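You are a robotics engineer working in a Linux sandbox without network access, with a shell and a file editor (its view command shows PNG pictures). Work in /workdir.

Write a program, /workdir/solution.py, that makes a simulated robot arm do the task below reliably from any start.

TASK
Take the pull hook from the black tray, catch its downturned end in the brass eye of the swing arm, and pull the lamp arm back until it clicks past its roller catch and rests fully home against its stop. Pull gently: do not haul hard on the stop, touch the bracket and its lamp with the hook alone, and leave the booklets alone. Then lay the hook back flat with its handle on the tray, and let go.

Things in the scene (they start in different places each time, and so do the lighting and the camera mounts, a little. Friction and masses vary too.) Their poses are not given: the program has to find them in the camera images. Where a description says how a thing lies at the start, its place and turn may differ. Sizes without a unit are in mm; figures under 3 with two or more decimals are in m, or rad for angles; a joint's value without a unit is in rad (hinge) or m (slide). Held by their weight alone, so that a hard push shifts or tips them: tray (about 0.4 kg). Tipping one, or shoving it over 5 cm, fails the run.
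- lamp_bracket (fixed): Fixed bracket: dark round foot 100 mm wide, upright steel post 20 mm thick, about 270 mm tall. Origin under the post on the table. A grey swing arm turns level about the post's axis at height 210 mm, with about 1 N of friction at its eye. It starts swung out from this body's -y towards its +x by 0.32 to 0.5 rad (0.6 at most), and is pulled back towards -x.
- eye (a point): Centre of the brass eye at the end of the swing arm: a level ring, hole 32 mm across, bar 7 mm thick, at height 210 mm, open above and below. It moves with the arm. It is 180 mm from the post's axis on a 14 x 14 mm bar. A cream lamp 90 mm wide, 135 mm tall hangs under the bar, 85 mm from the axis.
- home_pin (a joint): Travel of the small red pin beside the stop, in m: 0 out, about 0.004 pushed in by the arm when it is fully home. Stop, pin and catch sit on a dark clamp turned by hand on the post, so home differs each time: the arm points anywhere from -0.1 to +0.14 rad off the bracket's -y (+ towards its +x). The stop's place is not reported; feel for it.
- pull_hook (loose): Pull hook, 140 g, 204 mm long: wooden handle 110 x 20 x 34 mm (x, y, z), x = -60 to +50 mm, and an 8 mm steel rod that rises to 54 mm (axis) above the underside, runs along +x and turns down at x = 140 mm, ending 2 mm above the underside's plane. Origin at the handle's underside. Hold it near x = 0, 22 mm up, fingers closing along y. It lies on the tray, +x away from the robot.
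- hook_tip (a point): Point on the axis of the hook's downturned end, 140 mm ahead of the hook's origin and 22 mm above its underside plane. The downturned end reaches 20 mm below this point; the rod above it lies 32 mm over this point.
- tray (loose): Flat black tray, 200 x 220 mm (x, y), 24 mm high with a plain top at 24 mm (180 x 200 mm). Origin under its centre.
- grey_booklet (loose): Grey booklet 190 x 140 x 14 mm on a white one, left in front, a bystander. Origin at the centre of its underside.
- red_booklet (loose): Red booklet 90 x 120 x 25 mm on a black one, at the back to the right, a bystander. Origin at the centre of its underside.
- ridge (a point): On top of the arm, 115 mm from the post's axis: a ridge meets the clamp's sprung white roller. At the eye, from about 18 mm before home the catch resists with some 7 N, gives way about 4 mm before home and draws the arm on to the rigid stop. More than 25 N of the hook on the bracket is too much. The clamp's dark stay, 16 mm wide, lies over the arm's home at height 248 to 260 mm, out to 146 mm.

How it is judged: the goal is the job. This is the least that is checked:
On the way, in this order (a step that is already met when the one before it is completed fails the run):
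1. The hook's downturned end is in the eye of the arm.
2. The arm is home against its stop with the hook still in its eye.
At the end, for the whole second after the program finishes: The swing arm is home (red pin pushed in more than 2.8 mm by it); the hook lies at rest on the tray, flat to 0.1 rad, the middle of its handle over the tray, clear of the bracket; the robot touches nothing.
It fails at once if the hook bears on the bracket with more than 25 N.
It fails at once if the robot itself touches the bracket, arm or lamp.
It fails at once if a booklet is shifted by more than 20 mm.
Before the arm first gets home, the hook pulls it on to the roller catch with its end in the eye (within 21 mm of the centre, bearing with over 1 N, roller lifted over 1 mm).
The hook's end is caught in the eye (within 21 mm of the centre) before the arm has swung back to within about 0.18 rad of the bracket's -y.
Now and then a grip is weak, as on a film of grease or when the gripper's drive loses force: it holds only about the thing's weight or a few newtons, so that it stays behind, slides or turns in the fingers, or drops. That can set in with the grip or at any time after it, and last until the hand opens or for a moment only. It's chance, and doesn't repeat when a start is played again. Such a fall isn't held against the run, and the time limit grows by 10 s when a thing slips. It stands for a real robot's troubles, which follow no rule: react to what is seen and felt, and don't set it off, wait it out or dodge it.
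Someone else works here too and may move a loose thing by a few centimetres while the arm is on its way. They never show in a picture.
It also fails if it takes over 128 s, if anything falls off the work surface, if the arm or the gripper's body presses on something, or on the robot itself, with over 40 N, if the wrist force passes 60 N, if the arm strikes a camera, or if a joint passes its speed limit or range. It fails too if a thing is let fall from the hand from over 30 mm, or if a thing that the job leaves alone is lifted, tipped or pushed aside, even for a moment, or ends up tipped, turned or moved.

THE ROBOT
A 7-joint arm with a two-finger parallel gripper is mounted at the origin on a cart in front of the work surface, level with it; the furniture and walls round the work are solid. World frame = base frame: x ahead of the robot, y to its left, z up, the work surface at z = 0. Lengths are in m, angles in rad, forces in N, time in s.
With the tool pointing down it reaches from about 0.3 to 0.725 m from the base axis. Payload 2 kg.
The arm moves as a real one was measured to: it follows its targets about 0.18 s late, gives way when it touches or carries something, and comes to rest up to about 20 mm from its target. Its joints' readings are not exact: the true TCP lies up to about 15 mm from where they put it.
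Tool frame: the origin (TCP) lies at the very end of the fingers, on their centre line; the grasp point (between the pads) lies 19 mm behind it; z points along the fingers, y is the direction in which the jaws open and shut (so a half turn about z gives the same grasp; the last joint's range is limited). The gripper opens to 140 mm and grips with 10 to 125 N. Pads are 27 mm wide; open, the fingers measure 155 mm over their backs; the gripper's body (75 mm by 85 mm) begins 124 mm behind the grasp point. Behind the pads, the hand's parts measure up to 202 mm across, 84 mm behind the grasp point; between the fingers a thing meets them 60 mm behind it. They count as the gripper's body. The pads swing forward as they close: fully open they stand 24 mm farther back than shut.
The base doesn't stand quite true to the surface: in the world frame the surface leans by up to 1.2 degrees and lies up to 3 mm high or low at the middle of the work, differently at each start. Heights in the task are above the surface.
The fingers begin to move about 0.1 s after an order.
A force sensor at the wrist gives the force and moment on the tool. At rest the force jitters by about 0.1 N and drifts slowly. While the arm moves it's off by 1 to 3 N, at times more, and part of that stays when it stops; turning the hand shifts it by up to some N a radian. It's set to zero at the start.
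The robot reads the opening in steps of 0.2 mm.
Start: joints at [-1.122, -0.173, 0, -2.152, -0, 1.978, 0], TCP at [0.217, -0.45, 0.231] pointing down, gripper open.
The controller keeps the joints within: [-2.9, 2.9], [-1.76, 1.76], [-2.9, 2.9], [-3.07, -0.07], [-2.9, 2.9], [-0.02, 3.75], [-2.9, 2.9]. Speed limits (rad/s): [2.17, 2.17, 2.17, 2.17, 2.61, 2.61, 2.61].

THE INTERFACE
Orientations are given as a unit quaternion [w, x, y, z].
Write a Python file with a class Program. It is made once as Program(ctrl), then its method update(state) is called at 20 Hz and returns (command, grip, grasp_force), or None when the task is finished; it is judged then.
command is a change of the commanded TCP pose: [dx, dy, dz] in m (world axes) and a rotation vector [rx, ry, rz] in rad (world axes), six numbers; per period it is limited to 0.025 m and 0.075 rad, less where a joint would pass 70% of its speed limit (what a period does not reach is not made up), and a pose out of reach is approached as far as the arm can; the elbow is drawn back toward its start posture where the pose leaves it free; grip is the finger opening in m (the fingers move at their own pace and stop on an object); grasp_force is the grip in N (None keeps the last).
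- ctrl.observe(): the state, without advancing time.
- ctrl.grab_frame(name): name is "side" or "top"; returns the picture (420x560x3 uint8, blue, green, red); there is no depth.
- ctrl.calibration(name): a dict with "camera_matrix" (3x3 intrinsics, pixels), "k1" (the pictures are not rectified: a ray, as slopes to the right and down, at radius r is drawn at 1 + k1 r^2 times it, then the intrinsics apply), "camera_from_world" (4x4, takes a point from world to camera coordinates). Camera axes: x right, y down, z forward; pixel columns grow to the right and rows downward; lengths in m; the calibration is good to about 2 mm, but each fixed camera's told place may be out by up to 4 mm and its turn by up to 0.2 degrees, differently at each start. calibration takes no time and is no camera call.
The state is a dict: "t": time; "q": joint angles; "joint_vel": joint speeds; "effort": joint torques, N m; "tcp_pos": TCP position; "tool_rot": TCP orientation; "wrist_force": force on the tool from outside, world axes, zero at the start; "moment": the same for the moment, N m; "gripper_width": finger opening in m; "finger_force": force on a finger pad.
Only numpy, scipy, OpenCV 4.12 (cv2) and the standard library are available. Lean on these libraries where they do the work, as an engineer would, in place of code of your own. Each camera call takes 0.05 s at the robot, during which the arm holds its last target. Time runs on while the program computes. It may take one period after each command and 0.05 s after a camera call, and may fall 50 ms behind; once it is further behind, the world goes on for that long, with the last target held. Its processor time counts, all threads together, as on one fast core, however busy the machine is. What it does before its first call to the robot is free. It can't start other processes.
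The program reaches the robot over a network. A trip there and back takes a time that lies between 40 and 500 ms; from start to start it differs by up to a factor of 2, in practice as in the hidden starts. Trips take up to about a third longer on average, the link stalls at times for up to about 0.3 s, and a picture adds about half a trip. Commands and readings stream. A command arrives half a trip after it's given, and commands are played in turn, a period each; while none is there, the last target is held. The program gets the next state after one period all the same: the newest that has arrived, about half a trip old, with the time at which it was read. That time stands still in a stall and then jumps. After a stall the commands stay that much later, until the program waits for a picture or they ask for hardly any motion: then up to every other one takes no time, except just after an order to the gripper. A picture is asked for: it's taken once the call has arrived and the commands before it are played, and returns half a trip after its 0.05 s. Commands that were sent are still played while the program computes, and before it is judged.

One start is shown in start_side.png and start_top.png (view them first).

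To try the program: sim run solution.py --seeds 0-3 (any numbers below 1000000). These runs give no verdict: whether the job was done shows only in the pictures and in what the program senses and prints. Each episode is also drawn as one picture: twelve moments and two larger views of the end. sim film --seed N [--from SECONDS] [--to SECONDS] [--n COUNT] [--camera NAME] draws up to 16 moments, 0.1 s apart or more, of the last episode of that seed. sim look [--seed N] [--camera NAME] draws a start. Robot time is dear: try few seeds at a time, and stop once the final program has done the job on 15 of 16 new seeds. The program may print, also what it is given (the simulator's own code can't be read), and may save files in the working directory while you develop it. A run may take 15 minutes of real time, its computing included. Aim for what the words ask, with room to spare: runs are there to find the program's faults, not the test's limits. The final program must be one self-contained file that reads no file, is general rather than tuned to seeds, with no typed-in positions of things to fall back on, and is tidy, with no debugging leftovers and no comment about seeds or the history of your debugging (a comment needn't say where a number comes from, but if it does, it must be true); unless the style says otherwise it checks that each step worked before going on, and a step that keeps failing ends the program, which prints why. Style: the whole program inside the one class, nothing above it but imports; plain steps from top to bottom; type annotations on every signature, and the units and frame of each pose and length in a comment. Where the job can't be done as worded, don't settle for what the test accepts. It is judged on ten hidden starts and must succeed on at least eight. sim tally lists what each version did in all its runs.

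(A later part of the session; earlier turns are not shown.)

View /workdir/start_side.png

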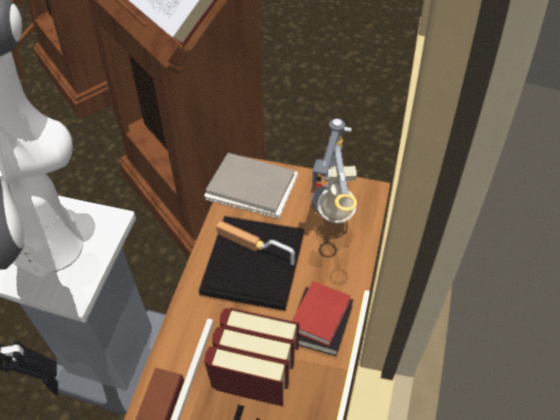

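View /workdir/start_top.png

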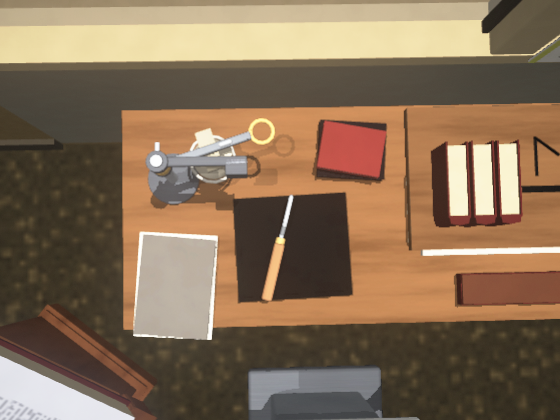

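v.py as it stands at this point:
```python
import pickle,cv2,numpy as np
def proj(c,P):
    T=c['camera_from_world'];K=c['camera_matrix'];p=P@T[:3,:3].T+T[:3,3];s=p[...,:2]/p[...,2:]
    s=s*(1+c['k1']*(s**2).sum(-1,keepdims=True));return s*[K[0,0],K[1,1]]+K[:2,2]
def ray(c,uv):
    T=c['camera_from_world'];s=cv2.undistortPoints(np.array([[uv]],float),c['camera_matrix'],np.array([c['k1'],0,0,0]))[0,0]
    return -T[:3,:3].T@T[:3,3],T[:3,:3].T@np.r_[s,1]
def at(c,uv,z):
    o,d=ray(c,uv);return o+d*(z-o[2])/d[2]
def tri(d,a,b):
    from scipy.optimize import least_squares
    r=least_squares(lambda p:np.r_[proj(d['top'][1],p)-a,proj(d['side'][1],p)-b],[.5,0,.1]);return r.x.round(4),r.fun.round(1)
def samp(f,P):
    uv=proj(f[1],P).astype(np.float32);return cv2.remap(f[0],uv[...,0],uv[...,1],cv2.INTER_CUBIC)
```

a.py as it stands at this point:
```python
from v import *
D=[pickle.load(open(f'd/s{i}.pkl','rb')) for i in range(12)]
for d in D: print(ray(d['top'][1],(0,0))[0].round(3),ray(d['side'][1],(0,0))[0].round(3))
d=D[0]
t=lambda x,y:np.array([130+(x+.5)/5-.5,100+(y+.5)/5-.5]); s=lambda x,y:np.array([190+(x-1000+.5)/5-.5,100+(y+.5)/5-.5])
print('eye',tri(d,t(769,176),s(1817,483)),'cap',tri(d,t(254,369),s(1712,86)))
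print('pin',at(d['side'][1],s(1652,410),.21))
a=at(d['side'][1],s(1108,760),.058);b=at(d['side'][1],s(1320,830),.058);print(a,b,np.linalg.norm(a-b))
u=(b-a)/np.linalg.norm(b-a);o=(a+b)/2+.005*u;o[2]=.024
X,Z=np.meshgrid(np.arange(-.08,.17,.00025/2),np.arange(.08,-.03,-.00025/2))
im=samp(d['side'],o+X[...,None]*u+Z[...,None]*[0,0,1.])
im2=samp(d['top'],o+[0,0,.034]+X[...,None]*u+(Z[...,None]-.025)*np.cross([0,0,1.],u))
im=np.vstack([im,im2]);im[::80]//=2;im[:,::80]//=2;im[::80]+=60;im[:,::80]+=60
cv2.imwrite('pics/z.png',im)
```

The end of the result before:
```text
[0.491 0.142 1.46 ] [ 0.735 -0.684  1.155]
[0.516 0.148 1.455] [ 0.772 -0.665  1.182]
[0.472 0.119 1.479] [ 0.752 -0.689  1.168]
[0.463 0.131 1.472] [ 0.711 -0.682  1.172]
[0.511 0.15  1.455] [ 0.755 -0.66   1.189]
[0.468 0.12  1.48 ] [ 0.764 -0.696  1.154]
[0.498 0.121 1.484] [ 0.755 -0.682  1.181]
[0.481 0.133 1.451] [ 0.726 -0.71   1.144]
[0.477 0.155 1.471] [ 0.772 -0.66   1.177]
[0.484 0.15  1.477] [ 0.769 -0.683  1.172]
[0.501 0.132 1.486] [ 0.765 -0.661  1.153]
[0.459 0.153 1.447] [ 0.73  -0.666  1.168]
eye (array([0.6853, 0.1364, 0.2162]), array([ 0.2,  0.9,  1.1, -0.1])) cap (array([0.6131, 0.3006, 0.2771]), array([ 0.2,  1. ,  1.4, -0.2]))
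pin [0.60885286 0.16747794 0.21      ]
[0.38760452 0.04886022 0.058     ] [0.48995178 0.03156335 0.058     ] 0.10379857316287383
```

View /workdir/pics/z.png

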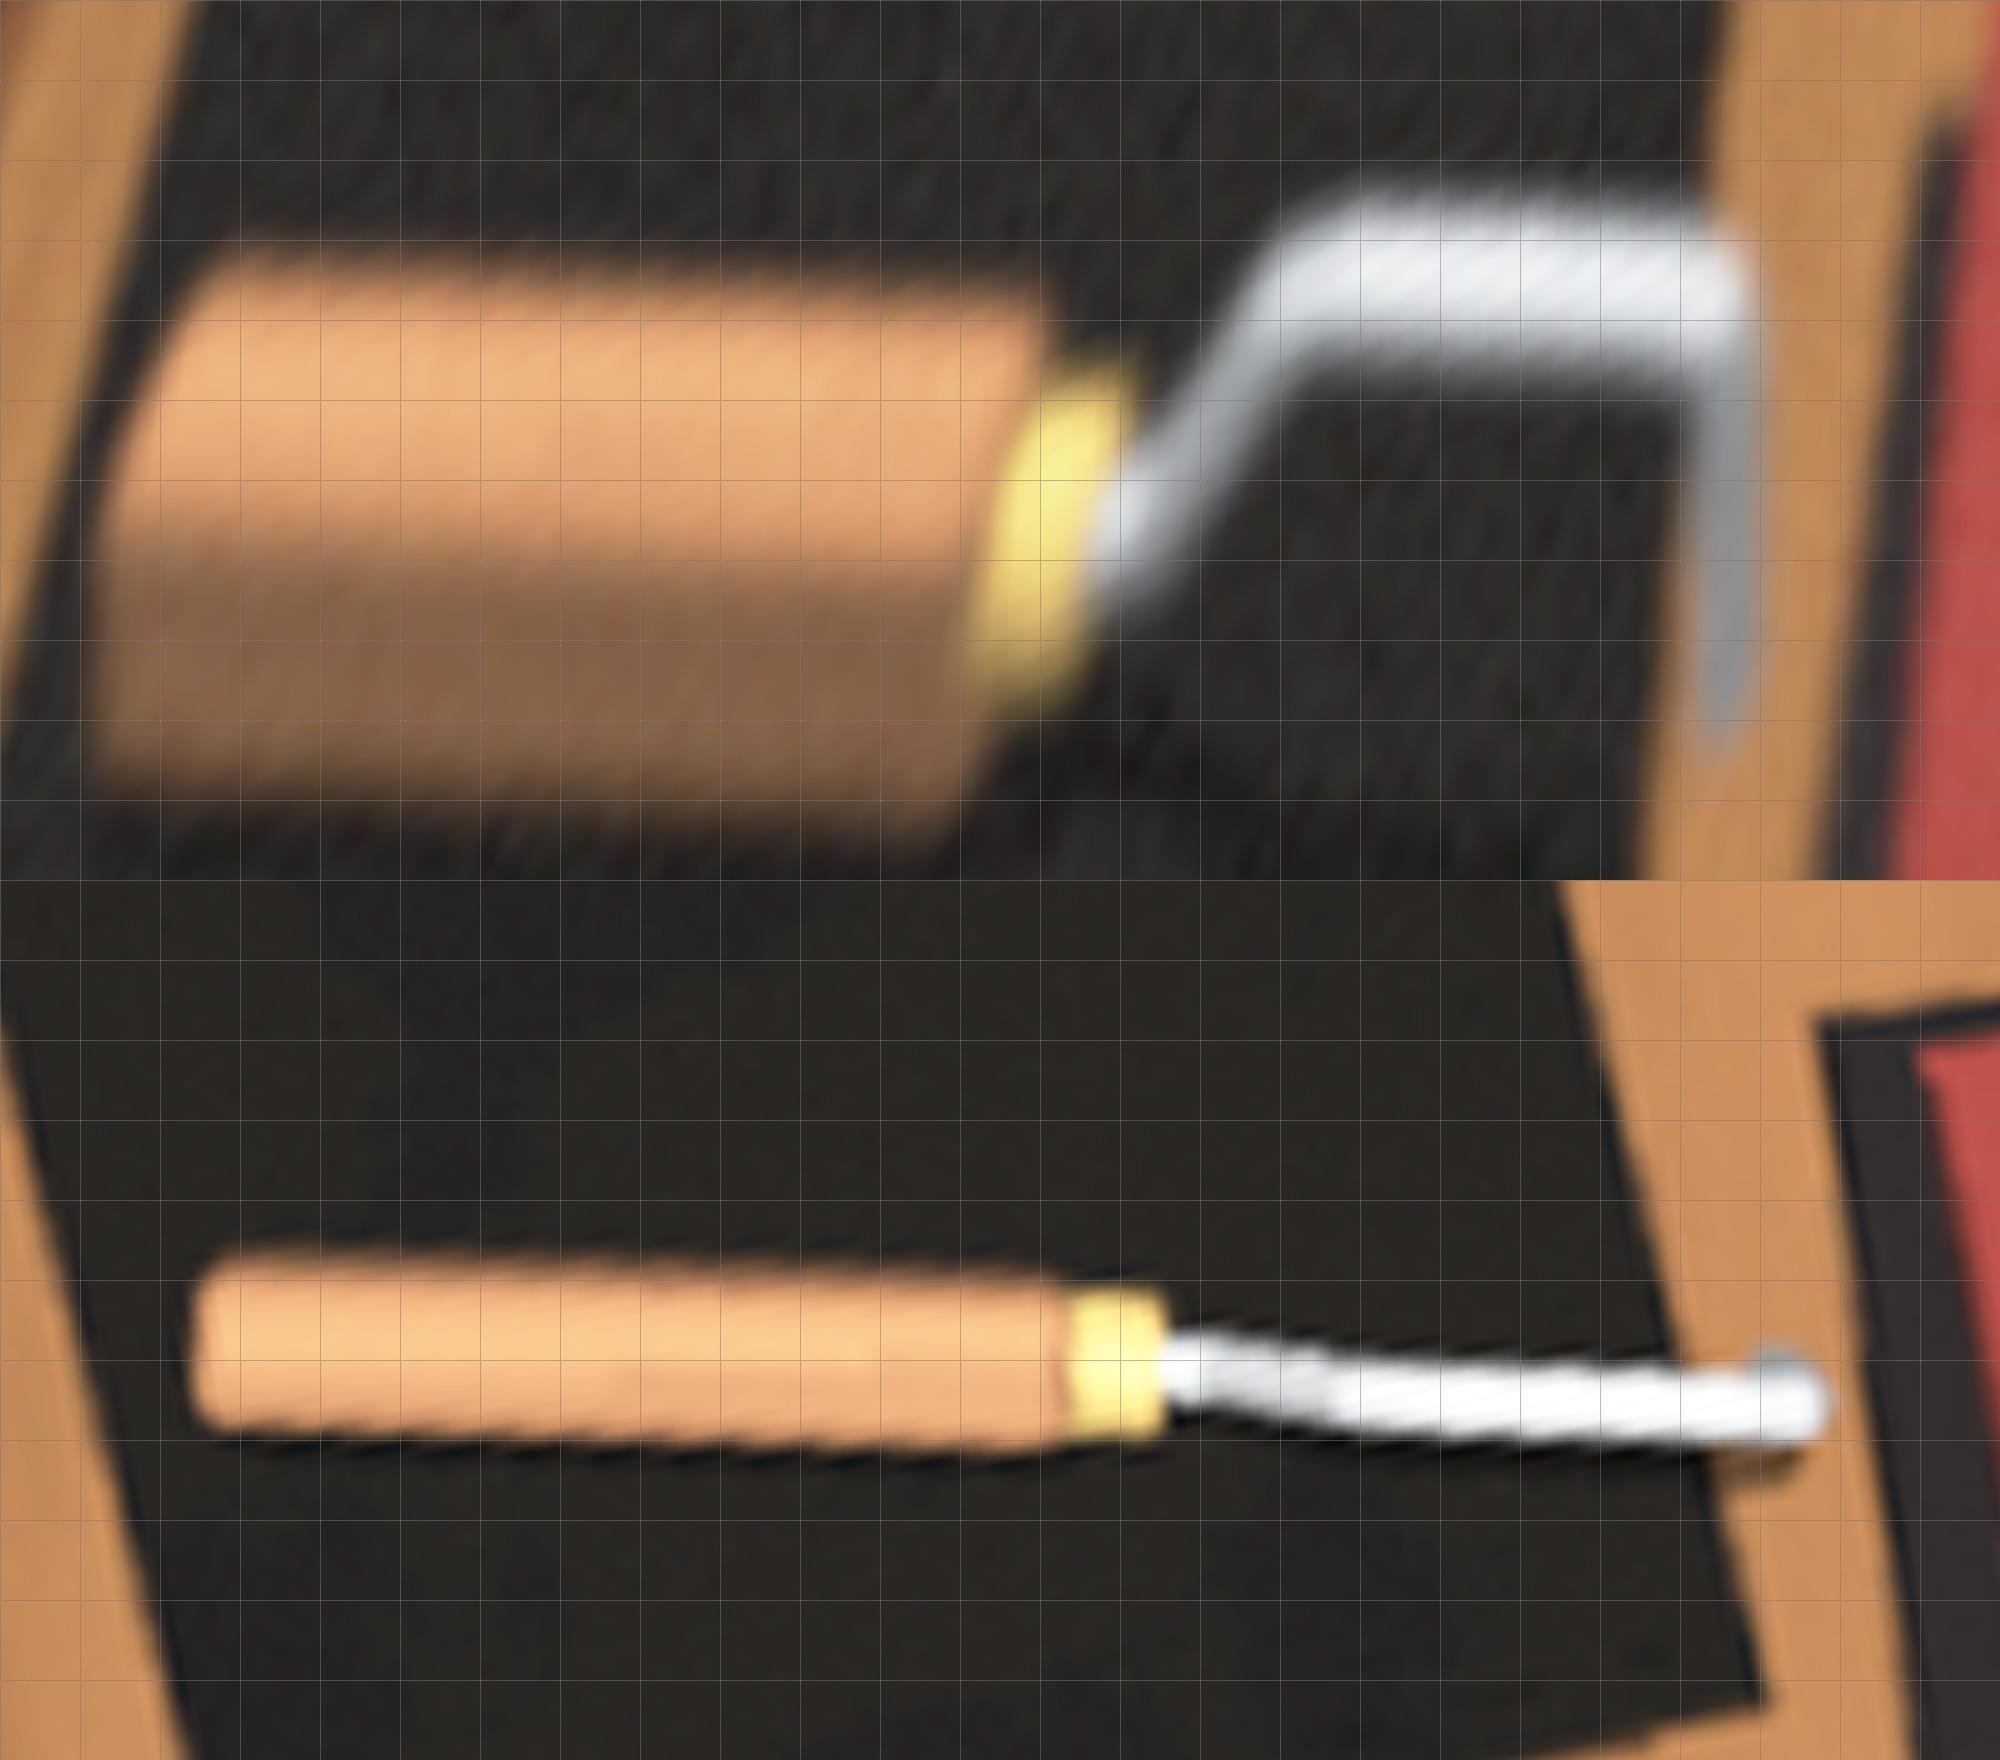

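```bash
cd /workdir; cat > exp.py <<'E'
import numpy as np, cv2, pickle
from scipy.spatial.transform import Rotation as R
class Program:
    def __init__(s, ctrl):
        s.c=ctrl; s.g=s.run(); s.log=[]; s.pics=[]; s.grip=.07; s.f=40
    def update(s, st):
        s.st=st
        r=next(s.g,None)
        s.log.append(dict(st,cmd=s.p.copy(),cr=s.r.as_quat(scalar_first=True)))
        if r is None: pickle.dump((s.log,s.pics),open('/workdir/d/exp.pkl','wb'))
        return r
    def pic(s,tag):
        d={n:(s.c.grab_frame(n), s.c.calibration(n)) for n in ("top","side")}; d['st']=s.c.observe(); s.pics.append(d)
        st=d['st'];print(tag,round(st['t'],2),s.p.round(4),(st['tcp_pos']-s.p).round(4),(R.from_quat(st['tool_rot'],scalar_first=True)*s.r.inv()).as_rotvec().round(3),st['wrist_force'].round(2),st['moment'].round(3),st['gripper_width'],st['finger_force'])
    def wait(s,n):
        for i in range(n): yield np.zeros(6),s.grip,s.f
    def go(s,p,yaw,T,stop=None):
        r=R.from_euler('xz',[np.pi,yaw]); dp=np.array(p)-s.p; dr=(r*s.r.inv()).as_rotvec()
        for w in np.diff((1-np.cos(np.linspace(0,np.pi,int(T*20)+1)))/2):
            s.p=s.p+dp*w; s.r=R.from_rotvec(dr*w)*s.r
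            yield np.r_[dp*w,dr*w],s.grip,s.f
            if stop and stop(): break
        yield from s.wait(16)
    def run(s):
        s.p=s.st['tcp_pos'].copy(); s.r=R.from_quat(s.st['tool_rot'],scalar_first=True)
        yield from s.go([.35,-.15,.28],-.18,2); s.pic('mid')
        yield from s.go([.445,.039,.11],-.18,2); s.pic('hover')
        yield from s.go([.445,.039,.055],-.18,1); s.pic('low')
        f0=s.st['wrist_force'][2]
        yield from s.go([.445,.039,.0],-.18,5,lambda:s.st['wrist_force'][2]-f0>5); s.pic('touch')
        yield from s.go(s.p+[0,0,.014],-.18,1); s.pic('up')
        s.grip=0; yield from s.wait(30); s.pic('shut')
        z=s.p[2]
        yield from s.go([.445,.039,.08],-.18,1); s.pic('lift')
        yield from s.go([.445,.039,.26],0,2); s.pic('high')
        yield from s.go([.548,.108,.26],.2,2); s.pic('over')
        for i in range(3):
            yield from s.go(s.p+[-.003,0,0],.2,.3)
        for i in range(3):
            yield from s.go(s.p+[0,-.003,0],.2,.3)
        yield from s.go(s.p+[-.04,0,0],.2,4); s.pic('back')
        yield from s.go([.445,.039,.26],-.18,2)
        yield from s.go([.445,.039,z+.01],-.18,2);s.pic('down')
E
sim run exp.py --seeds 0
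cat > a.py <<'E'
from v import *
log,P=pickle.load(open('d/exp.pkl','rb'))
T=[np.vstack([cv2.resize(d['top'][0][70:330,130:410],None,fx=1.8,fy=1.8,interpolation=2),cv2.resize(d['side'][0][70:330,130:410],None,fx=1.8,fy=1.8,interpolation=2)]) for d in [P[i] for i in (0,1,3,5,6,7,8,9)]]
cv2.imwrite('pics/z.png',np.vstack([np.hstack(T[:4]),np.hstack(T[4:])]))
import matplotlib
E
python3 a.py
```

View /workdir/pics/z.png

```text
seed 0: ran (50.91 s)
  peaks (forces smoothed over 0.04 s; joint_speed as a share of its limit): {'wrist_N': 9.2, 'joint_speed': 0.19}
  printed:
    mid 3.58 [ 0.35 -0.15  0.28] [ 0.0089 -0.0025 -0.0001] [ 0.001 -0.016 -0.004] [-2.55 -1.02 -0.09] [-0.086  0.123  0.009] 0.07003999999999999 0.0
    hover 7.32 [0.445 0.039 0.11 ] [-0.0066 -0.0006 -0.0005] [0.007 0.006 0.013] [-2.85 -0.73 -0.08] [-0.073  0.063  0.008] 0.07003999999999999 0.0
    low 10.04 [0.445 0.039 0.055] [-0.0023  0.0002  0.0005] [0.009 0.012 0.013] [-2.96 -0.86  0.21] [-0.088  0.067  0.014] 0.07003999999999999 0.0
    touch 14.97 [0.445  0.039  0.0158] [-0.0015 -0.0001  0.0108] [0.008 0.009 0.013] [-6.02 -1.32  8.72] [0.09  1.076 0.132] 0.07003999999999999 4.258688927321828
    up 17.72 [0.445  0.039  0.0298] [-0.0013 -0.0001 -0.003 ] [0.008 0.008 0.013] [-4.53 -0.61  2.3 ] [-0.039  0.56   0.084] 0.07003999999999999 1.182636319208541
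    shut 20.12 [0.445  0.039  0.0298] [0.0025 0.0015 0.0016] [ 0.008 -0.003  0.012] [-3.03 -0.19  1.23] [0.14  0.014 0.053] 0.01854 43.82478654384613
    lift 22.85 [0.445 0.039 0.08 ] [ 0.0027  0.0003 -0.008 ] [ 0.008 -0.011  0.01 ] [-2.55 -0.54 -1.8 ] [-0.062  0.121  0.018] 0.01854 43.47065448760986
    high 26.56 [0.445 0.039 0.26 ] [ 0.0048  0.0018 -0.0091] [ 0.005 -0.009 -0.017] [-3.06 -0.6  -1.69] [-0.098  0.141  0.011] 0.01854 43.540658354759216
    over 30.64 [0.548 0.108 0.26 ] [ 0.0012  0.0001 -0.007 ] [ 0.008 -0.015 -0.016] [-3.36 -1.58 -1.6 ] [-0.144  0.145  0.038] 0.01854 43.566906452178955
    back 42.97 [0.499 0.099 0.26 ] [ 0.0078  0.0004 -0.0057] [ 0.004  0.003 -0.007] [-3.25 -1.47 -1.6 ] [-0.131  0.09   0.023] 0.01854 43.564905524253845
    down 49.48 [0.445  0.039  0.0398] [-0.0042  0.0004 -0.0025] [0.002 0.016 0.013] [-2.74 -0.75 -1.51] [-0.04   0.046  0.019] 0.01854 43.46981763839722
seed 0 drawn, picture: /workdir/pics/film_13_0.png
1 run
Traceback (most recent call last):
  File "/workdir/a.py", line 5, in <module>
    import matplotlib
ModuleNotFoundError: No module named 'matplotlib'
```

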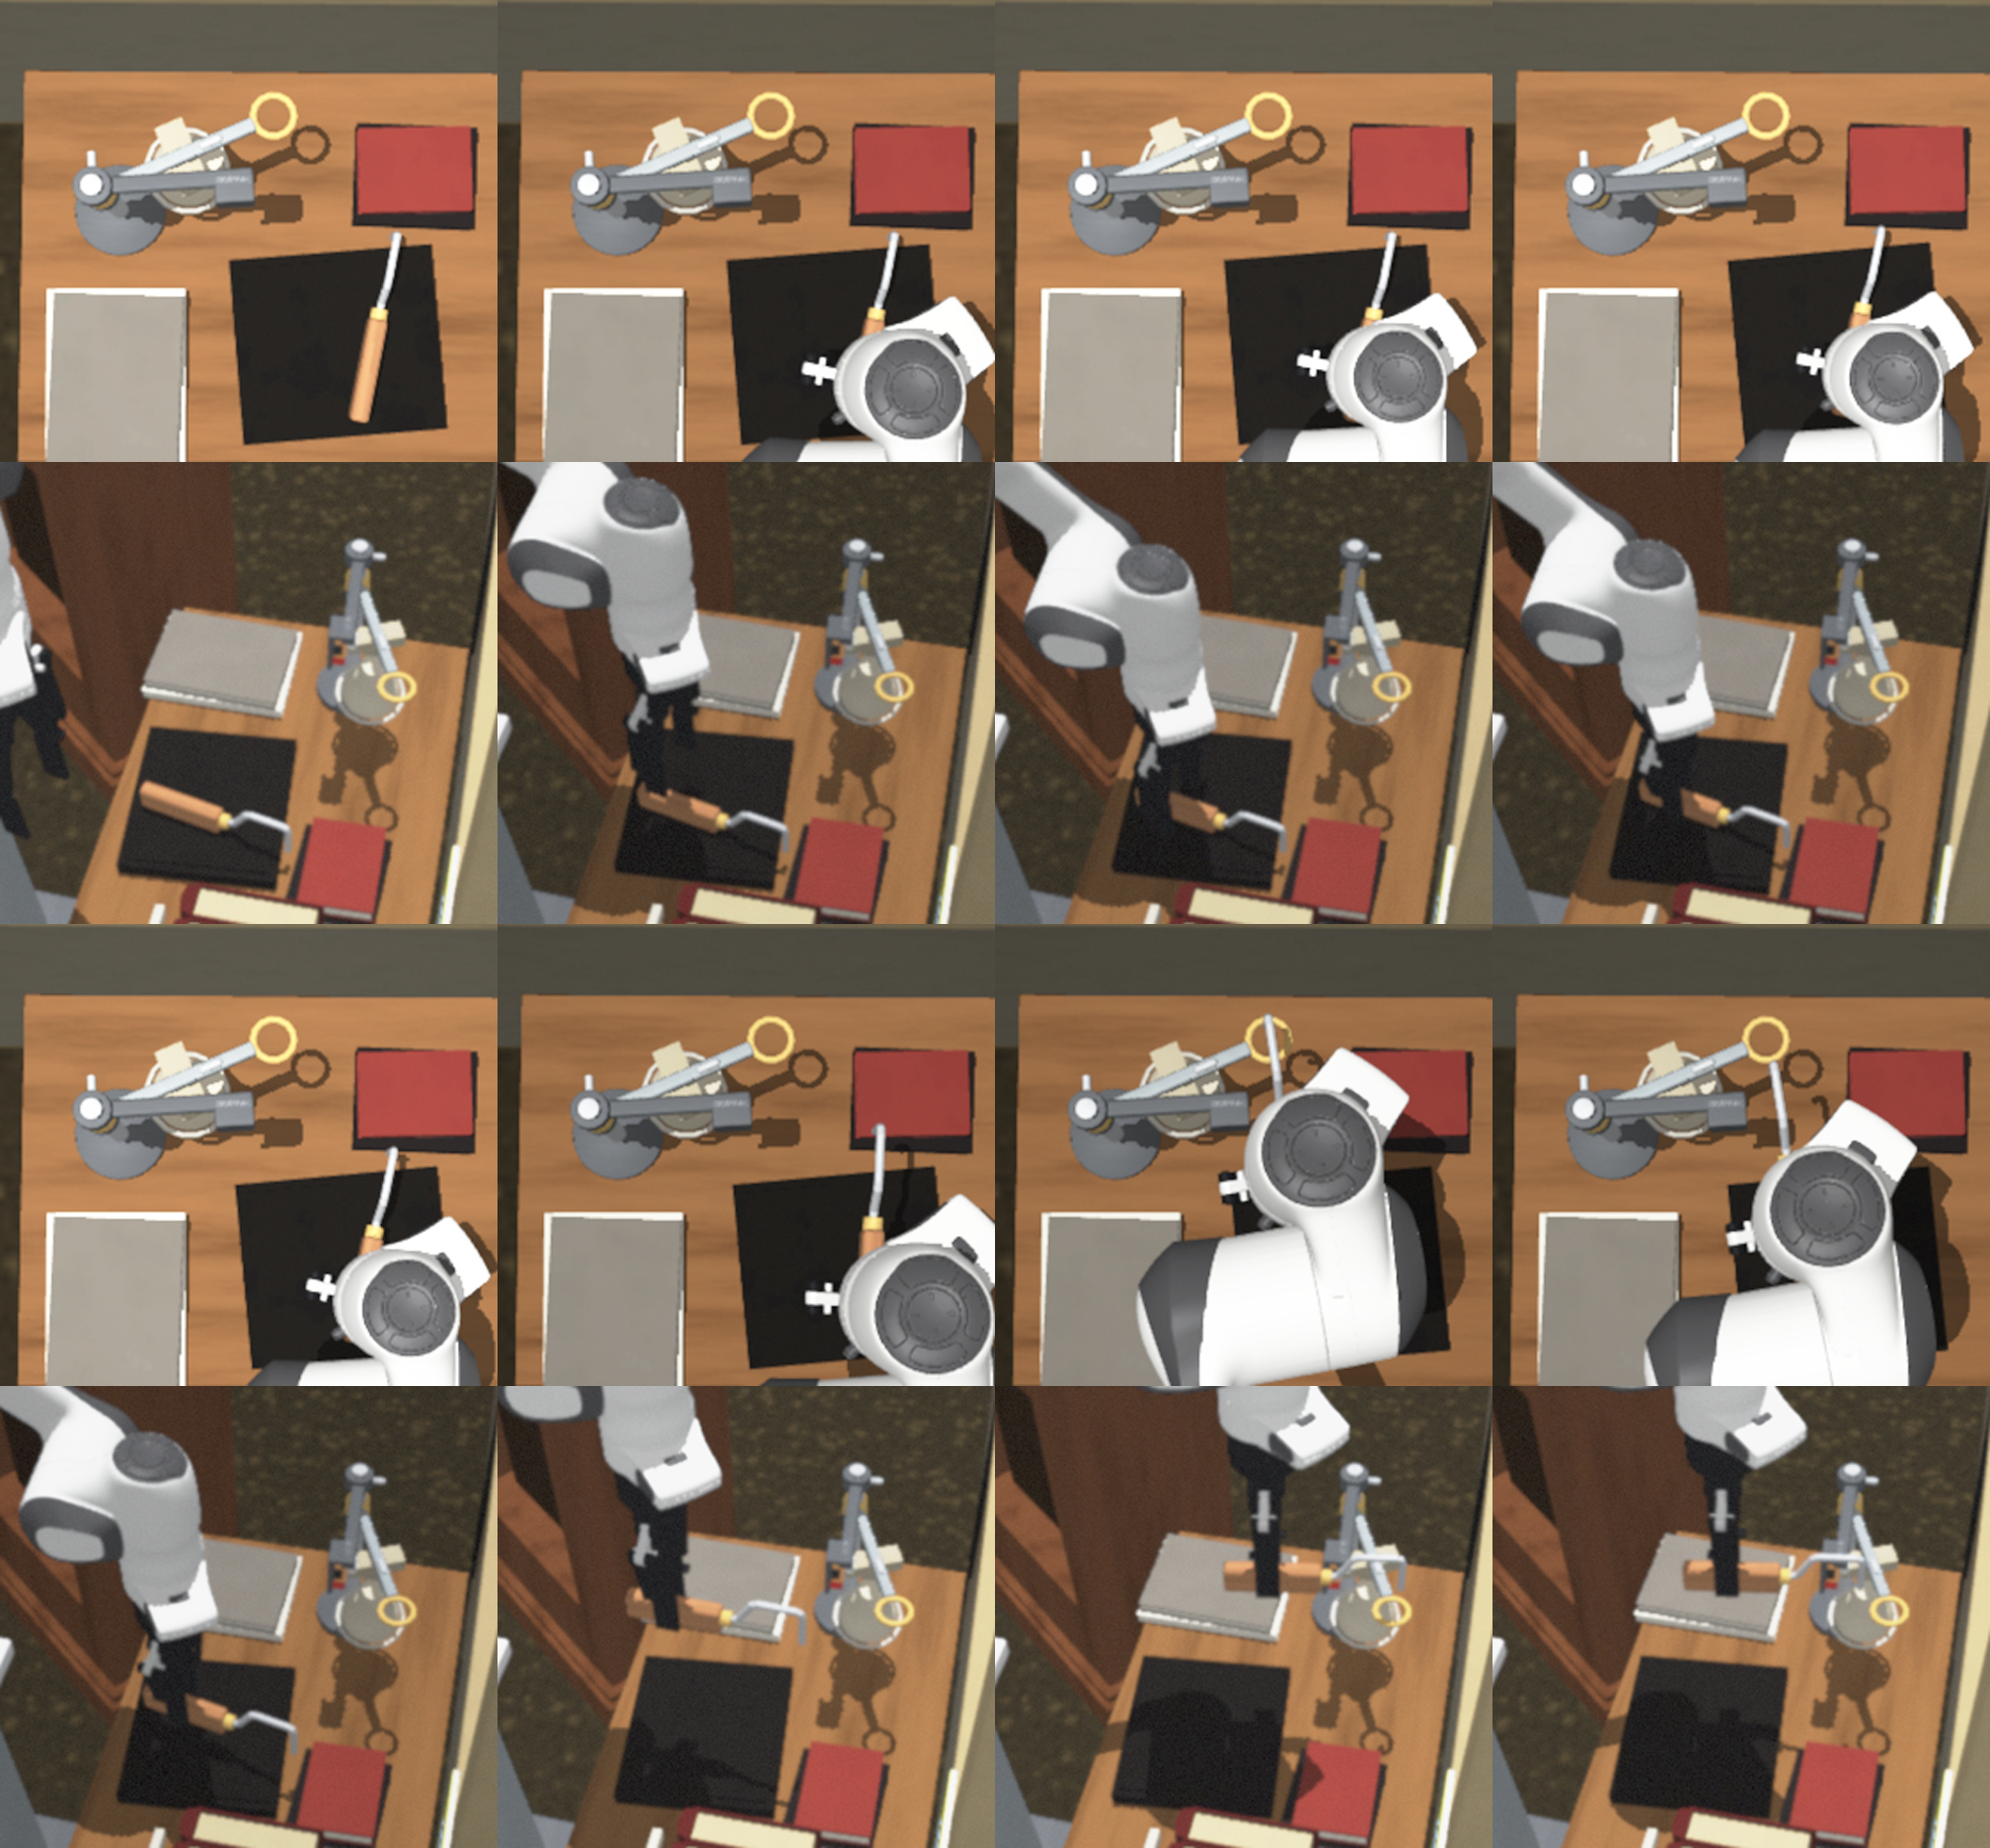

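```bash
cd /workdir; cat > a.py <<'E'
from v import *
np.set_printoptions(suppress=True,linewidth=200)
log,P=pickle.load(open('d/exp.pkl','rb'))
for l in log[::5]:
    print('%.2f'%l['t'],(l['cmd']*1e3).round(1),((l['tcp_pos'])*1e3).round(1),l['wrist_force'].round(1),l['moment'].round(3),round(l['gripper_width']*1e3,1),round(l['finger_force'],1))
E
python3 a.py
```

```text
0.00 [ 216.9 -449.6  227.7] [ 216.7 -450.   227.6] [0. 0. 0.] [-0.004 -0.002 -0.006] 140.1 0.0
0.11 [ 224.  -433.7  230.5] [ 216.7 -450.   227.6] [-0.1  0.1 -0. ] [ 0.005  0.002 -0.001] 140.1 0.0
0.37 [ 240.1 -397.5  236.8] [ 216.9 -450.   227.6] [-0.4 -0.2 -0.3] [-0.026  0.027 -0.003] 111.4 0.0
0.62 [ 262.8 -346.4  245.7] [ 225.5 -442.9  227.2] [-1.  -0.5 -0.4] [-0.1    0.046 -0.004] 70.0 0.0
0.86 [ 288.6 -288.3  255.9] [ 244.6 -414.5  231.5] [ 0.1 -1.8 -0.3] [-0.056 -0.008 -0.006] 70.0 0.0
1.12 [ 313.6 -231.9  265.7] [ 270.1 -360.6  243.2] [-1.2  0.4 -0.1] [-0.024  0.043 -0.008] 70.0 0.0
1.37 [ 334.  -185.9  273.7] [ 296.2 -301.7  254.6] [-1.7  2.  -0.7] [-0.007  0.035  0.007] 70.0 0.0
1.62 [ 346.7 -157.3  278.7] [ 321.1 -242.7  265.1] [-2.3  0.9  0.7] [0.018 0.058 0.016] 70.0 0.0
1.86 [ 350. -150.  280.] [ 340.3 -196.6  273.2] [-1.5 -1.  -0.3] [0.051 0.064 0.016] 70.0 0.0
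2.12 [ 350. -150.  280.] [ 352.9 -166.1  277.5] [-2.9 -0.3  0.6] [0.043 0.085 0.026] 70.0 0.0
2.38 [ 350. -150.  280.] [ 357.  -156.3  278.1] [-2.8 -0.7 -0.2] [-0.02   0.099  0.03 ] 70.0 0.0
2.62 [ 350. -150.  280.] [ 357.6 -155.2  278.7] [-2.5 -1.1 -0.2] [-0.069  0.131  0.01 ] 70.0 0.0
3.79 [ 353.6 -142.8  273.5] [ 358.9 -152.5  279.9] [-2.5 -0.8 -0.1] [-0.066  0.129  0.021] 70.0 0.0
4.05 [ 363.9 -122.3  255.1] [ 358.8 -152.3  279.8] [-2.6 -1.1 -0.1] [-0.1    0.126  0.025] 70.0 0.0
4.28 [379.3 -91.7 227.5] [ 358.  -145.2  275.2] [-2.7 -1.3  0.2] [-0.14   0.11   0.027] 70.0 0.0
4.54 [397.5 -55.5 195. ] [ 361.3 -125.9  259.8] [-2.6 -0.5  0. ] [-0.13   0.109  0.011] 70.0 0.0
4.80 [415.7 -19.3 162.5] [376.7 -96.6 231.6] [-3.1 -1.4 -0.5] [-0.069  0.08   0.02 ] 70.0 0.0
5.04 [431.1  11.3 134.9] [394.2 -61.8 200. ] [-3.  -1.5 -0.6] [-0.049  0.048  0.014] 70.0 0.0
5.30 [441.4  31.8 116.5] [412.5 -25.  166.6] [-2.1 -1.2 -0.6] [-0.021  0.093  0.027] 70.0 0.0
5.54 [445.  39. 110.] [426.8   6.4 138.9] [-2.7 -0.4  0.5] [-0.009  0.063  0.019] 70.0 0.0
5.79 [445.  39. 110.] [434.4  29.6 116.9] [-2.4 -1.3  0.2] [-0.043  0.036  0.029] 70.0 0.0
6.04 [445.  39. 110.] [437.   38.7 107.9] [-2.5 -0.5 -0.1] [-0.041  0.059  0.021] 70.0 0.0
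6.29 [445.  39. 110.] [438.2  38.5 108.7] [-3.  -1.2  0. ] [-0.08   0.053  0.029] 70.0 0.0
7.47 [445.   39.  104.7] [438.4  38.4 109.5] [-2.8 -0.9  0. ] [-0.078  0.052  0.038] 70.0 0.0
7.71 [445.   39.   86.8] [438.4  38.4 109.5] [-2.9 -0.6  0. ] [-0.075  0.058  0.018] 70.0 0.0
7.97 [445.   39.   66.3] [440.   38.4 106.6] [-3.3 -0.9  0.2] [-0.078  0.072  0.028] 70.0 0.0
8.22 [445.   39.   55.3] [443.3  38.9  92.3] [-3.2 -0.5  0.5] [-0.059  0.061  0.033] 70.0 0.0
8.47 [445.  39.  55.] [443.   38.8  70.1] [-3.3 -1.  -0.2] [-0.094  0.073  0.015] 70.0 0.0
8.72 [445.  39.  55.] [442.6  39.   56.7] [-2.6 -0.9  0.2] [-0.073  0.059  0.023] 70.0 0.0
8.97 [445.  39.  55.] [442.6  39.1  55.4] [-2.9 -0.9  0.1] [-0.082  0.066 -0.005] 70.0 0.0
10.14 [445.   39.   54.9] [442.7  39.2  55.5] [-3.  -0.7  0.1] [-0.079  0.064  0.006] 70.0 0.0
10.38 [445.   39.   54.1] [442.7  39.2  55.5] [-2.9 -0.8  0.1] [-0.077  0.046  0.035] 70.0 0.0
10.64 [445.   39.   52.7] [442.7  39.   55.6] [-2.9 -1.  -0. ] [-0.075  0.068  0.033] 70.0 0.0
10.88 [445.   39.   50.7] [442.9  39.   55.7] [-2.7 -0.8  0.1] [-0.061  0.057  0.018] 70.0 0.0
11.14 [445.   39.   48.1] [443.2  39.   55.3] [-3.2 -1.   0.2] [-0.08   0.056  0.027] 70.0 0.0
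11.39 [445.  39.  45.] [443.2  38.9  53.3] [-2.9 -0.9  0.1] [-0.074  0.057  0.016] 70.0 0.0
11.64 [445.   39.   41.5] [443.2  38.9  50.7] [-3.  -1.   0.6] [-0.082  0.06   0.019] 70.0 0.0
11.89 [445.   39.   37.6] [443.3  38.9  47.6] [-2.3 -1.2 -0.3] [-0.068  0.049  0.021] 70.0 0.0
12.15 [445.   39.   33.5] [443.3  38.8  44. ] [-2.4 -0.8  0. ] [-0.08   0.055  0.01 ] 70.0 0.0
12.40 [445.   39.   29.2] [443.3  38.8  40.1] [-3.2 -0.5 -0. ] [-0.069  0.065  0.032] 70.0 0.0
12.64 [445.   39.   24.9] [443.3  38.8  36.2] [-2.9 -0.6  0.3] [-0.055  0.055  0.024] 70.0 0.0
12.90 [445.   39.   20.7] [443.3  38.8  31.7] [-2.8 -0.6  0.1] [-0.082  0.057  0.041] 70.0 0.0
13.12 [445.   39.   16.6] [443.3  38.8  27.8] [-2.8 -0.8  0.4] [-0.072  0.046  0.017] 70.0 0.0
13.39 [445.   39.   15.8] [443.5  38.8  26.7] [-4.4 -1.1  5.2] [0.05  0.646 0.107] 70.0 2.5
13.62 [445.   39.   15.8] [443.5  38.8  26.6] [-6.  -1.3  8.7] [0.081 1.087 0.118] 70.0 4.3
13.89 [445.   39.   15.8] [443.5  38.8  26.6] [-5.8 -1.1  8.5] [0.08  1.083 0.124] 70.0 4.3
15.06 [445.   39.   16.6] [443.5  38.9  26.6] [-5.9 -0.9  8.5] [0.089 1.06  0.127] 70.0 4.3
15.32 [445.   39.   20.6] [443.5  38.9  26.6] [-5.8 -1.3  8.7] [0.082 1.07  0.129] 70.0 4.3
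15.57 [445.  39.  26.] [443.5  38.9  26.6] [-5.9 -1.2  8.6] [0.097 1.083 0.111] 70.0 4.2
15.82 [445.   39.   29.4] [443.6  38.9  26.6] [-5.8 -1.3  7.2] [0.054 0.988 0.114] 70.0 3.5
16.07 [445.   39.   29.8] [443.6  38.9  26.7] [-4.4 -1.3  3.5] [-0.023  0.611  0.1  ] 70.0 1.8
16.31 [445.   39.   29.8] [443.7  38.9  26.8] [-4.4 -1.3  2.5] [-0.053  0.568  0.086] 70.0 1.2
16.57 [445.   39.   29.8] [443.7  38.9  26.8] [-4.2 -0.8  2.5] [-0.042  0.54   0.084] 70.0 1.2
17.77 [445.   39.   29.8] [443.7  38.9  26.8] [-4.5 -1.1  2.4] [-0.054  0.537  0.083] 70.0 1.2
18.02 [445.   39.   29.8] [443.7  38.9  26.8] [-4.6 -1.   2.2] [-0.028  0.538  0.073] 70.0 1.2
18.27 [445.   39.   29.8] [447.   41.4  30.8] [-3.2 -0.4  3.3] [0.019 0.133 0.018] 26.8 1.7
18.52 [445.   39.   29.8] [447.5  40.6  31.4] [-2.9 -0.4  1.3] [ 0.12  -0.004  0.044] 18.5 43.8
18.77 [445.   39.   29.8] [447.5  40.5  31.4] [-3.  -0.2  1.1] [ 0.142 -0.     0.053] 18.5 43.8
19.02 [445.   39.   29.8] [447.5  40.5  31.4] [-2.9 -0.3  1.2] [ 0.131 -0.001  0.065] 18.5 43.8
20.18 [445.  39.  31.] [447.5  40.5  31.4] [-2.5 -0.2  1.4] [0.14  0.013 0.057] 18.5 43.8
20.42 [445.   39.   43.5] [447.5  40.5  31.4] [-2.9 -0.2  1.3] [0.141 0.01  0.057] 18.5 43.8
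20.67 [445.   39.   62.7] [447.5  40.5  31.4] [-2.8 -0.1  1.2] [ 0.125 -0.003  0.05 ] 18.5 43.8
20.91 [445.   39.   77.3] [448.1  39.8  32.8] [-2.6 -0.9 -2.4] [-0.056  0.083  0.022] 18.5 43.5
21.18 [445.  39.  80.] [447.1  39.2  48.4] [-2.7 -1.1 -1.6] [-0.055  0.108  0.018] 18.5 43.5
21.43 [445.  39.  80.] [447.9  39.3  67. ] [-2.4 -0.3 -1.2] [-0.056  0.109  0.037] 18.5 43.5
21.68 [445.  39.  80.] [447.8  39.3  72. ] [-2.7 -0.8 -2.1] [-0.052  0.122  0.015] 18.5 43.5
21.93 [445.   39.   80.3] [447.7  39.2  72. ] [-2.8 -0.6 -1.8] [-0.045  0.129  0.01 ] 18.5 43.5
23.09 [445.   39.   89.8] [447.7  39.3  72. ] [-2.5 -0.6 -1.8] [-0.068  0.113  0.027] 18.5 43.5
23.33 [445.   39.  111.5] [447.5  39.3  71.9] [-2.6 -0.5 -1.7] [-0.067  0.113  0.023] 18.5 43.5
23.59 [445.   39.  142.2] [446.6  39.4  77.4] [-1.9 -0.6 -1.8] [-0.062  0.112  0.017] 18.5 43.5
23.84 [445.   39.  177.1] [447.6  39.8  98.6] [-2.1 -0.7 -1.4] [-0.048  0.095  0.017] 18.5 43.5
24.08 [445.   39.  210.9] [448.1  40.2 128.8] [-3.  -0.4 -2. ] [-0.063  0.09   0.022] 18.5 43.5
24.34 [445.   39.  238.4] [448.1  40.1 164.7] [-3.1 -1.4 -0.6] [-0.086  0.119  0.02 ] 18.5 43.5
24.59 [445.   39.  255.6] [448.3  40.4 199.4] [-2.7 -0.8 -0.2] [-0.08   0.123  0.017] 18.5 43.5
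24.84 [445.  39. 260.] [448.7  40.6 227.9] [-2.1 -0.9 -1.6] [-0.099  0.126  0.028] 18.5 43.5
25.09 [445.  39. 260.] [449.3  40.8 245.8] [-2.9 -0.7 -1.7] [-0.08   0.133  0.029] 18.5 43.5
25.35 [445.  39. 260.] [450.   40.8 251. ] [-3.4 -1.2 -1.5] [-0.105  0.11   0.034] 18.5 43.5
25.59 [445.  39. 260.] [449.8  40.8 250.9] [-2.9 -1.  -1.4] [-0.073  0.138  0.018] 18.5 43.5
26.75 [448.9  41.6 260. ] [449.8  40.8 250.9] [-3.1 -1.  -1.6] [-0.084  0.131  0.025] 18.5 43.5
26.92 [460.1  49.1 260. ] [449.8  40.8 250.9] [-3.1 -1.1 -1.6] [-0.089  0.142  0.026] 18.5 43.5
27.26 [476.8  60.3 260. ] [450.4  41.7 251.7] [-2.8 -0.9 -1.9] [-0.091  0.12   0.037] 18.5 43.5
27.50 [496.5  73.5 260. ] [451.7  43.2 252.9] [-3.3 -0.9 -1.3] [-0.116  0.188  0.01 ] 18.5 43.5
27.75 [516.2  86.7 260. ] [460.6  50.  254.5] [-3.7 -1.5 -1.1] [-0.108  0.195  0.019] 18.5 43.5
28.00 [532.9  97.9 260. ] [477.   61.1 254.4] [-3.  -1.3 -1.4] [-0.111  0.172  0.021] 18.5 43.6
28.24 [544.1 105.4 260. ] [496.5  73.9 254. ] [-3.9 -1.6 -2.2] [-0.099  0.154  0.042] 18.5 43.6
28.42 [548. 108. 260.] [511.2  83.3 253.7] [-4.4 -1.5 -0.8] [-0.105  0.145  0.029] 18.5 43.6
28.75 [548. 108. 260.] [535.   98.5 252.9] [-4.1 -1.7 -1.4] [-0.114  0.12   0.015] 18.5 43.6
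29.01 [548. 108. 260.] [545.3 105.  252.5] [-2.8 -1.4 -1.4] [-0.126  0.14   0.052] 18.5 43.6
29.25 [548. 108. 260.] [549.  107.1 252.7] [-3.7 -1.5 -1.7] [-0.122  0.133  0.026] 18.5 43.6
30.80 [545.8 108.  260. ] [549.2 108.1 253. ] [-3.5 -1.7 -1.9] [-0.139  0.133  0.03 ] 18.5 43.6
31.04 [545. 108. 260.] [549.2 108.1 253. ] [-3.4 -1.7 -1.7] [-0.13   0.129  0.039] 18.5 43.6
31.27 [545. 108. 260.] [548.7 108.4 252.9] [-3.3 -1.4 -2. ] [-0.145  0.146  0.034] 18.5 43.6
31.54 [545. 108. 260.] [548.5 108.9 252.9] [-3.4 -1.6 -1.4] [-0.136  0.128  0.035] 18.5 43.6
31.79 [544.2 108.  260. ] [548.4 109.  252.9] [-3.5 -1.6 -1.7] [-0.138  0.125  0.036] 18.5 43.6
32.05 [542. 108. 260.] [548.4 109.2 252.9] [-3.4 -1.7 -1.6] [-0.135  0.135  0.038] 18.5 43.6
32.29 [542. 108. 260.] [548.1 109.4 252.8] [-3.2 -1.7 -1.7] [-0.139  0.137  0.026] 18.5 43.6
32.55 [542. 108. 260.] [547.7 109.9 252.7] [-3.4 -1.7 -1.7] [-0.135  0.124  0.034] 18.5 43.6
32.79 [542. 108. 260.] [547.6 109.8 252.7] [-3.6 -1.8 -1.4] [-0.125  0.144  0.041] 18.5 43.6
33.04 [539.2 108.  260. ] [547.7 109.8 252.7] [-3.3 -1.8 -1.6] [-0.139  0.149  0.032] 18.5 43.6
33.29 [539. 108. 260.] [547.6 109.8 252.7] [-3.4 -1.6 -1.5] [-0.13   0.13   0.048] 18.5 43.6
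33.53 [539. 108. 260.] [547.1 110.2 252.6] [-3.5 -1.8 -1.4] [-0.128  0.141  0.025] 18.5 43.6
33.80 [539. 108. 260.] [546.9 110.3 252.5] [-3.2 -1.6 -1.6] [-0.119  0.122  0.038] 18.5 43.6
34.05 [539.  106.5 260. ] [546.9 110.3 252.5] [-3.5 -1.7 -1.5] [-0.129  0.138  0.011] 18.5 43.6
34.30 [539. 105. 260.] [546.9 110.3 252.5] [-3.3 -1.8 -1.6] [-0.149  0.129  0.038] 18.5 43.6
34.54 [539. 105. 260.] [547.1 109.3 252.5] [-3.6 -1.1 -1.1] [-0.116  0.124  0.027] 18.5 43.6
34.79 [539. 105. 260.] [547.4 107.5 252.5] [-3.4 -1.3 -1.5] [-0.143  0.143  0.032] 18.5 43.6
35.04 [539.  104.8 260. ] [547.4 107.5 252.5] [-3.3 -1.4 -1.3] [-0.118  0.13   0.045] 18.5 43.6
35.29 [539. 102. 260.] [547.4 107.5 252.5] [-3.4 -1.5 -1.5] [-0.14   0.138  0.022] 18.5 43.6
35.54 [539. 102. 260.] [547.4 107.4 252.5] [-3.4 -1.6 -1.4] [-0.126  0.121  0.043] 18.5 43.6
35.79 [539. 102. 260.] [547.7 105.2 252.5] [-3.3 -1.3 -1.5] [-0.151  0.13   0.036] 18.5 43.6
36.04 [539. 102. 260.] [547.8 104.8 252.5] [-3.6 -1.5 -1.4] [-0.137  0.129  0.037] 18.5 43.6
36.29 [539.   99.7 260. ] [547.8 104.8 252.5] [-3.5 -1.6 -1.5] [-0.125  0.141  0.045] 18.5 43.6
36.55 [539.  99. 260.] [547.8 104.8 252.5] [-3.5 -1.5 -1.4] [-0.139  0.12   0.031] 18.5 43.6
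36.79 [539.  99. 260.] [547.9 103.6 252.5] [-3.4 -1.4 -1.6] [-0.121  0.143  0.04 ] 18.5 43.6
37.04 [539.  99. 260.] [548.1 102.3 252.5] [-3.3 -1.7 -1.6] [-0.133  0.146  0.031] 18.5 43.6
37.30 [538.9  99.  260. ] [548.1 102.3 252.5] [-3.2 -1.7 -1.5] [-0.127  0.129  0.028] 18.5 43.6
37.54 [538.2  99.  260. ] [548.1 102.3 252.4] [-3.3 -1.7 -1.6] [-0.139  0.127  0.039] 18.5 43.6
37.78 [536.8  99.  260. ] [548.1 102.3 252.4] [-3.3 -1.7 -1.5] [-0.135  0.123  0.033] 18.5 43.6
38.03 [534.7  99.  260. ] [548.  102.3 252.4] [-3.3 -1.5 -1.7] [-0.129  0.13   0.047] 18.5 43.6
38.29 [532.  99. 260.] [547.5 102.2 252.8] [-3.2 -1.3 -1.6] [-0.141  0.119  0.027] 18.5 43.6
38.55 [528.8  99.  260. ] [546.3 101.9 253.3] [-3.3 -1.5 -1.4] [-0.108  0.111  0.035] 18.5 43.6
38.79 [525.2  99.  260. ] [543.6 101.5 253.4] [-3.  -1.9 -1.4] [-0.134  0.113  0.029] 18.5 43.6
39.04 [521.4  99.  260. ] [540.2 100.9 253.5] [-3.2 -1.3 -1.8] [-0.139  0.119  0.042] 18.5 43.6
39.29 [517.4  99.  260. ] [536.3 100.8 253.6] [-3.5 -1.7 -1.6] [-0.125  0.115  0.021] 18.5 43.6
39.54 [513.6  99.  260. ] [532.1 100.6 253.7] [-3.5 -1.8 -1.6] [-0.129  0.107  0.024] 18.5 43.6
39.79 [509.9  99.  260. ] [527.8 100.3 253.8] [-3.8 -1.8 -1.4] [-0.124  0.095  0.027] 18.5 43.6
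40.03 [506.6  99.  260. ] [523.7 100.1 253.9] [-3.5 -1.2 -1.9] [-0.129  0.103  0.025] 18.5 43.6
40.30 [503.8  99.  260. ] [519.4  99.9 254. ] [-3.6 -1.2 -1.6] [-0.137  0.109  0.033] 18.5 43.6
40.54 [501.6  99.  260. ] [515.9  99.7 254.1] [-3.3 -1.7 -1.3] [-0.119  0.095  0.037] 18.5 43.6
40.79 [500.  99. 260.] [512.7  99.5 254.2] [-3.4 -1.5 -1.3] [-0.127  0.106  0.027] 18.5 43.6
41.04 [499.1  99.  260. ] [510.1  99.4 254.2] [-3.6 -1.4 -1.3] [-0.116  0.103  0.04 ] 18.5 43.6
41.28 [499.  99. 260.] [508.3  99.3 254.3] [-3.1 -1.7 -1.8] [-0.122  0.105  0.031] 18.5 43.6
41.55 [499.  99. 260.] [507.1  99.3 254.3] [-3.4 -1.5 -1.6] [-0.134  0.111  0.045] 18.5 43.6
41.79 [499.  99. 260.] [506.8  99.3 254.3] [-3.5 -1.5 -1.6] [-0.122  0.092  0.041] 18.5 43.6
42.04 [498.9  98.9 260. ] [506.8  99.3 254.3] [-3.2 -1.5 -1.7] [-0.117  0.09   0.049] 18.5 43.6
43.22 [496.1  95.7 260. ] [506.8  99.4 254.3] [-3.3 -1.7 -1.5] [-0.133  0.088  0.032] 18.5 43.6
43.48 [489.5  88.5 260. ] [506.6  99.3 254.2] [-3.3 -1.5 -1.4] [-0.113  0.069  0.046] 18.5 43.6
43.72 [480.3  78.3 260. ] [504.2  98.2 253.9] [-3.6 -1.6 -1.7] [-0.098  0.08   0.042] 18.5 43.6
43.88 [469.9  66.6 260. ] [500.8  94.9 253.9] [-2.7 -2.  -1.3] [-0.121  0.077  0.029] 18.5 43.5
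44.22 [459.7  55.4 260. ] [489.7  83.2 254.6] [-2.7 -1.6 -1.8] [-0.153  0.104  0.036] 18.5 43.4
44.46 [451.5  46.2 260. ] [482.3  75.8 254.8] [-3.4  0.  -2.2] [-0.075  0.067  0.034] 18.5 43.4
44.72 [446.3  40.5 260. ] [472.1  63.8 254.7] [-2.4 -1.5 -2.1] [-0.11   0.087  0.04 ] 18.5 43.4
44.97 [445.  39. 260.] [462.6  53.5 255.1] [-2.7 -1.  -2.2] [-0.088  0.096  0.018] 18.5 43.4
45.22 [445.  39. 260.] [455.5  46.4 255.3] [-3.3 -1.  -1.3] [-0.072  0.101  0.017] 18.5 43.4
45.47 [445.  39. 260.] [452.   43.3 255.3] [-3.  -1.  -1.7] [-0.071  0.105  0.005] 18.5 43.4
45.73 [445.  39. 260.] [451.4  43.1 255.2] [-2.7 -0.8 -1.6] [-0.071  0.088  0.018] 18.5 43.4
45.97 [445.   39.  251.6] [451.4  42.9 255.1] [-2.8 -0.8 -1.6] [-0.066  0.092  0.024] 18.5 43.4
46.22 [445.   39.  227.8] [451.3  42.7 255. ] [-2.3 -0.8 -1.3] [-0.068  0.07   0.032] 18.5 43.4
46.47 [445.  39. 192.] [446.8  42.1 249.3] [-1.8 -0.  -1.8] [-0.063  0.085  0.012] 18.5 43.5
46.72 [445.   39.  149.9] [444.2  41.7 228.9] [-3.8 -0.4 -1.1] [-0.069  0.057  0.023] 18.5 43.5
46.98 [445.   39.  107.8] [443.1  41.4 192.9] [-2.6  0.3 -1.6] [-0.056  0.06   0.02 ] 18.5 43.5
47.23 [445.  39.  72.] [442.6  41.1 150.2] [-1.6 -0.8 -2.6] [-0.055  0.051  0.025] 18.5 43.5
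47.48 [445.   39.   48.2] [441.8  40.6 107.9] [-3.1 -0.4 -1.8] [-0.063  0.073  0.019] 18.5 43.5
47.72 [445.   39.   39.8] [441.1  40.2  73.1] [-2.5 -0.  -2.1] [-0.045  0.075  0.019] 18.5 43.5
47.98 [445.   39.   39.8] [440.7  39.8  47.4] [-2.1 -0.2 -2.1] [-0.06   0.059  0.012] 18.5 43.5
48.22 [445.   39.   39.8] [440.7  39.6  37.6] [-2.4 -0.7 -2. ] [-0.052  0.056  0.032] 18.5 43.5
48.47 [445.   39.   39.8] [440.8  39.5  37.3] [-2.8 -0.7 -1.5] [-0.058  0.055  0.01 ] 18.5 43.5
```

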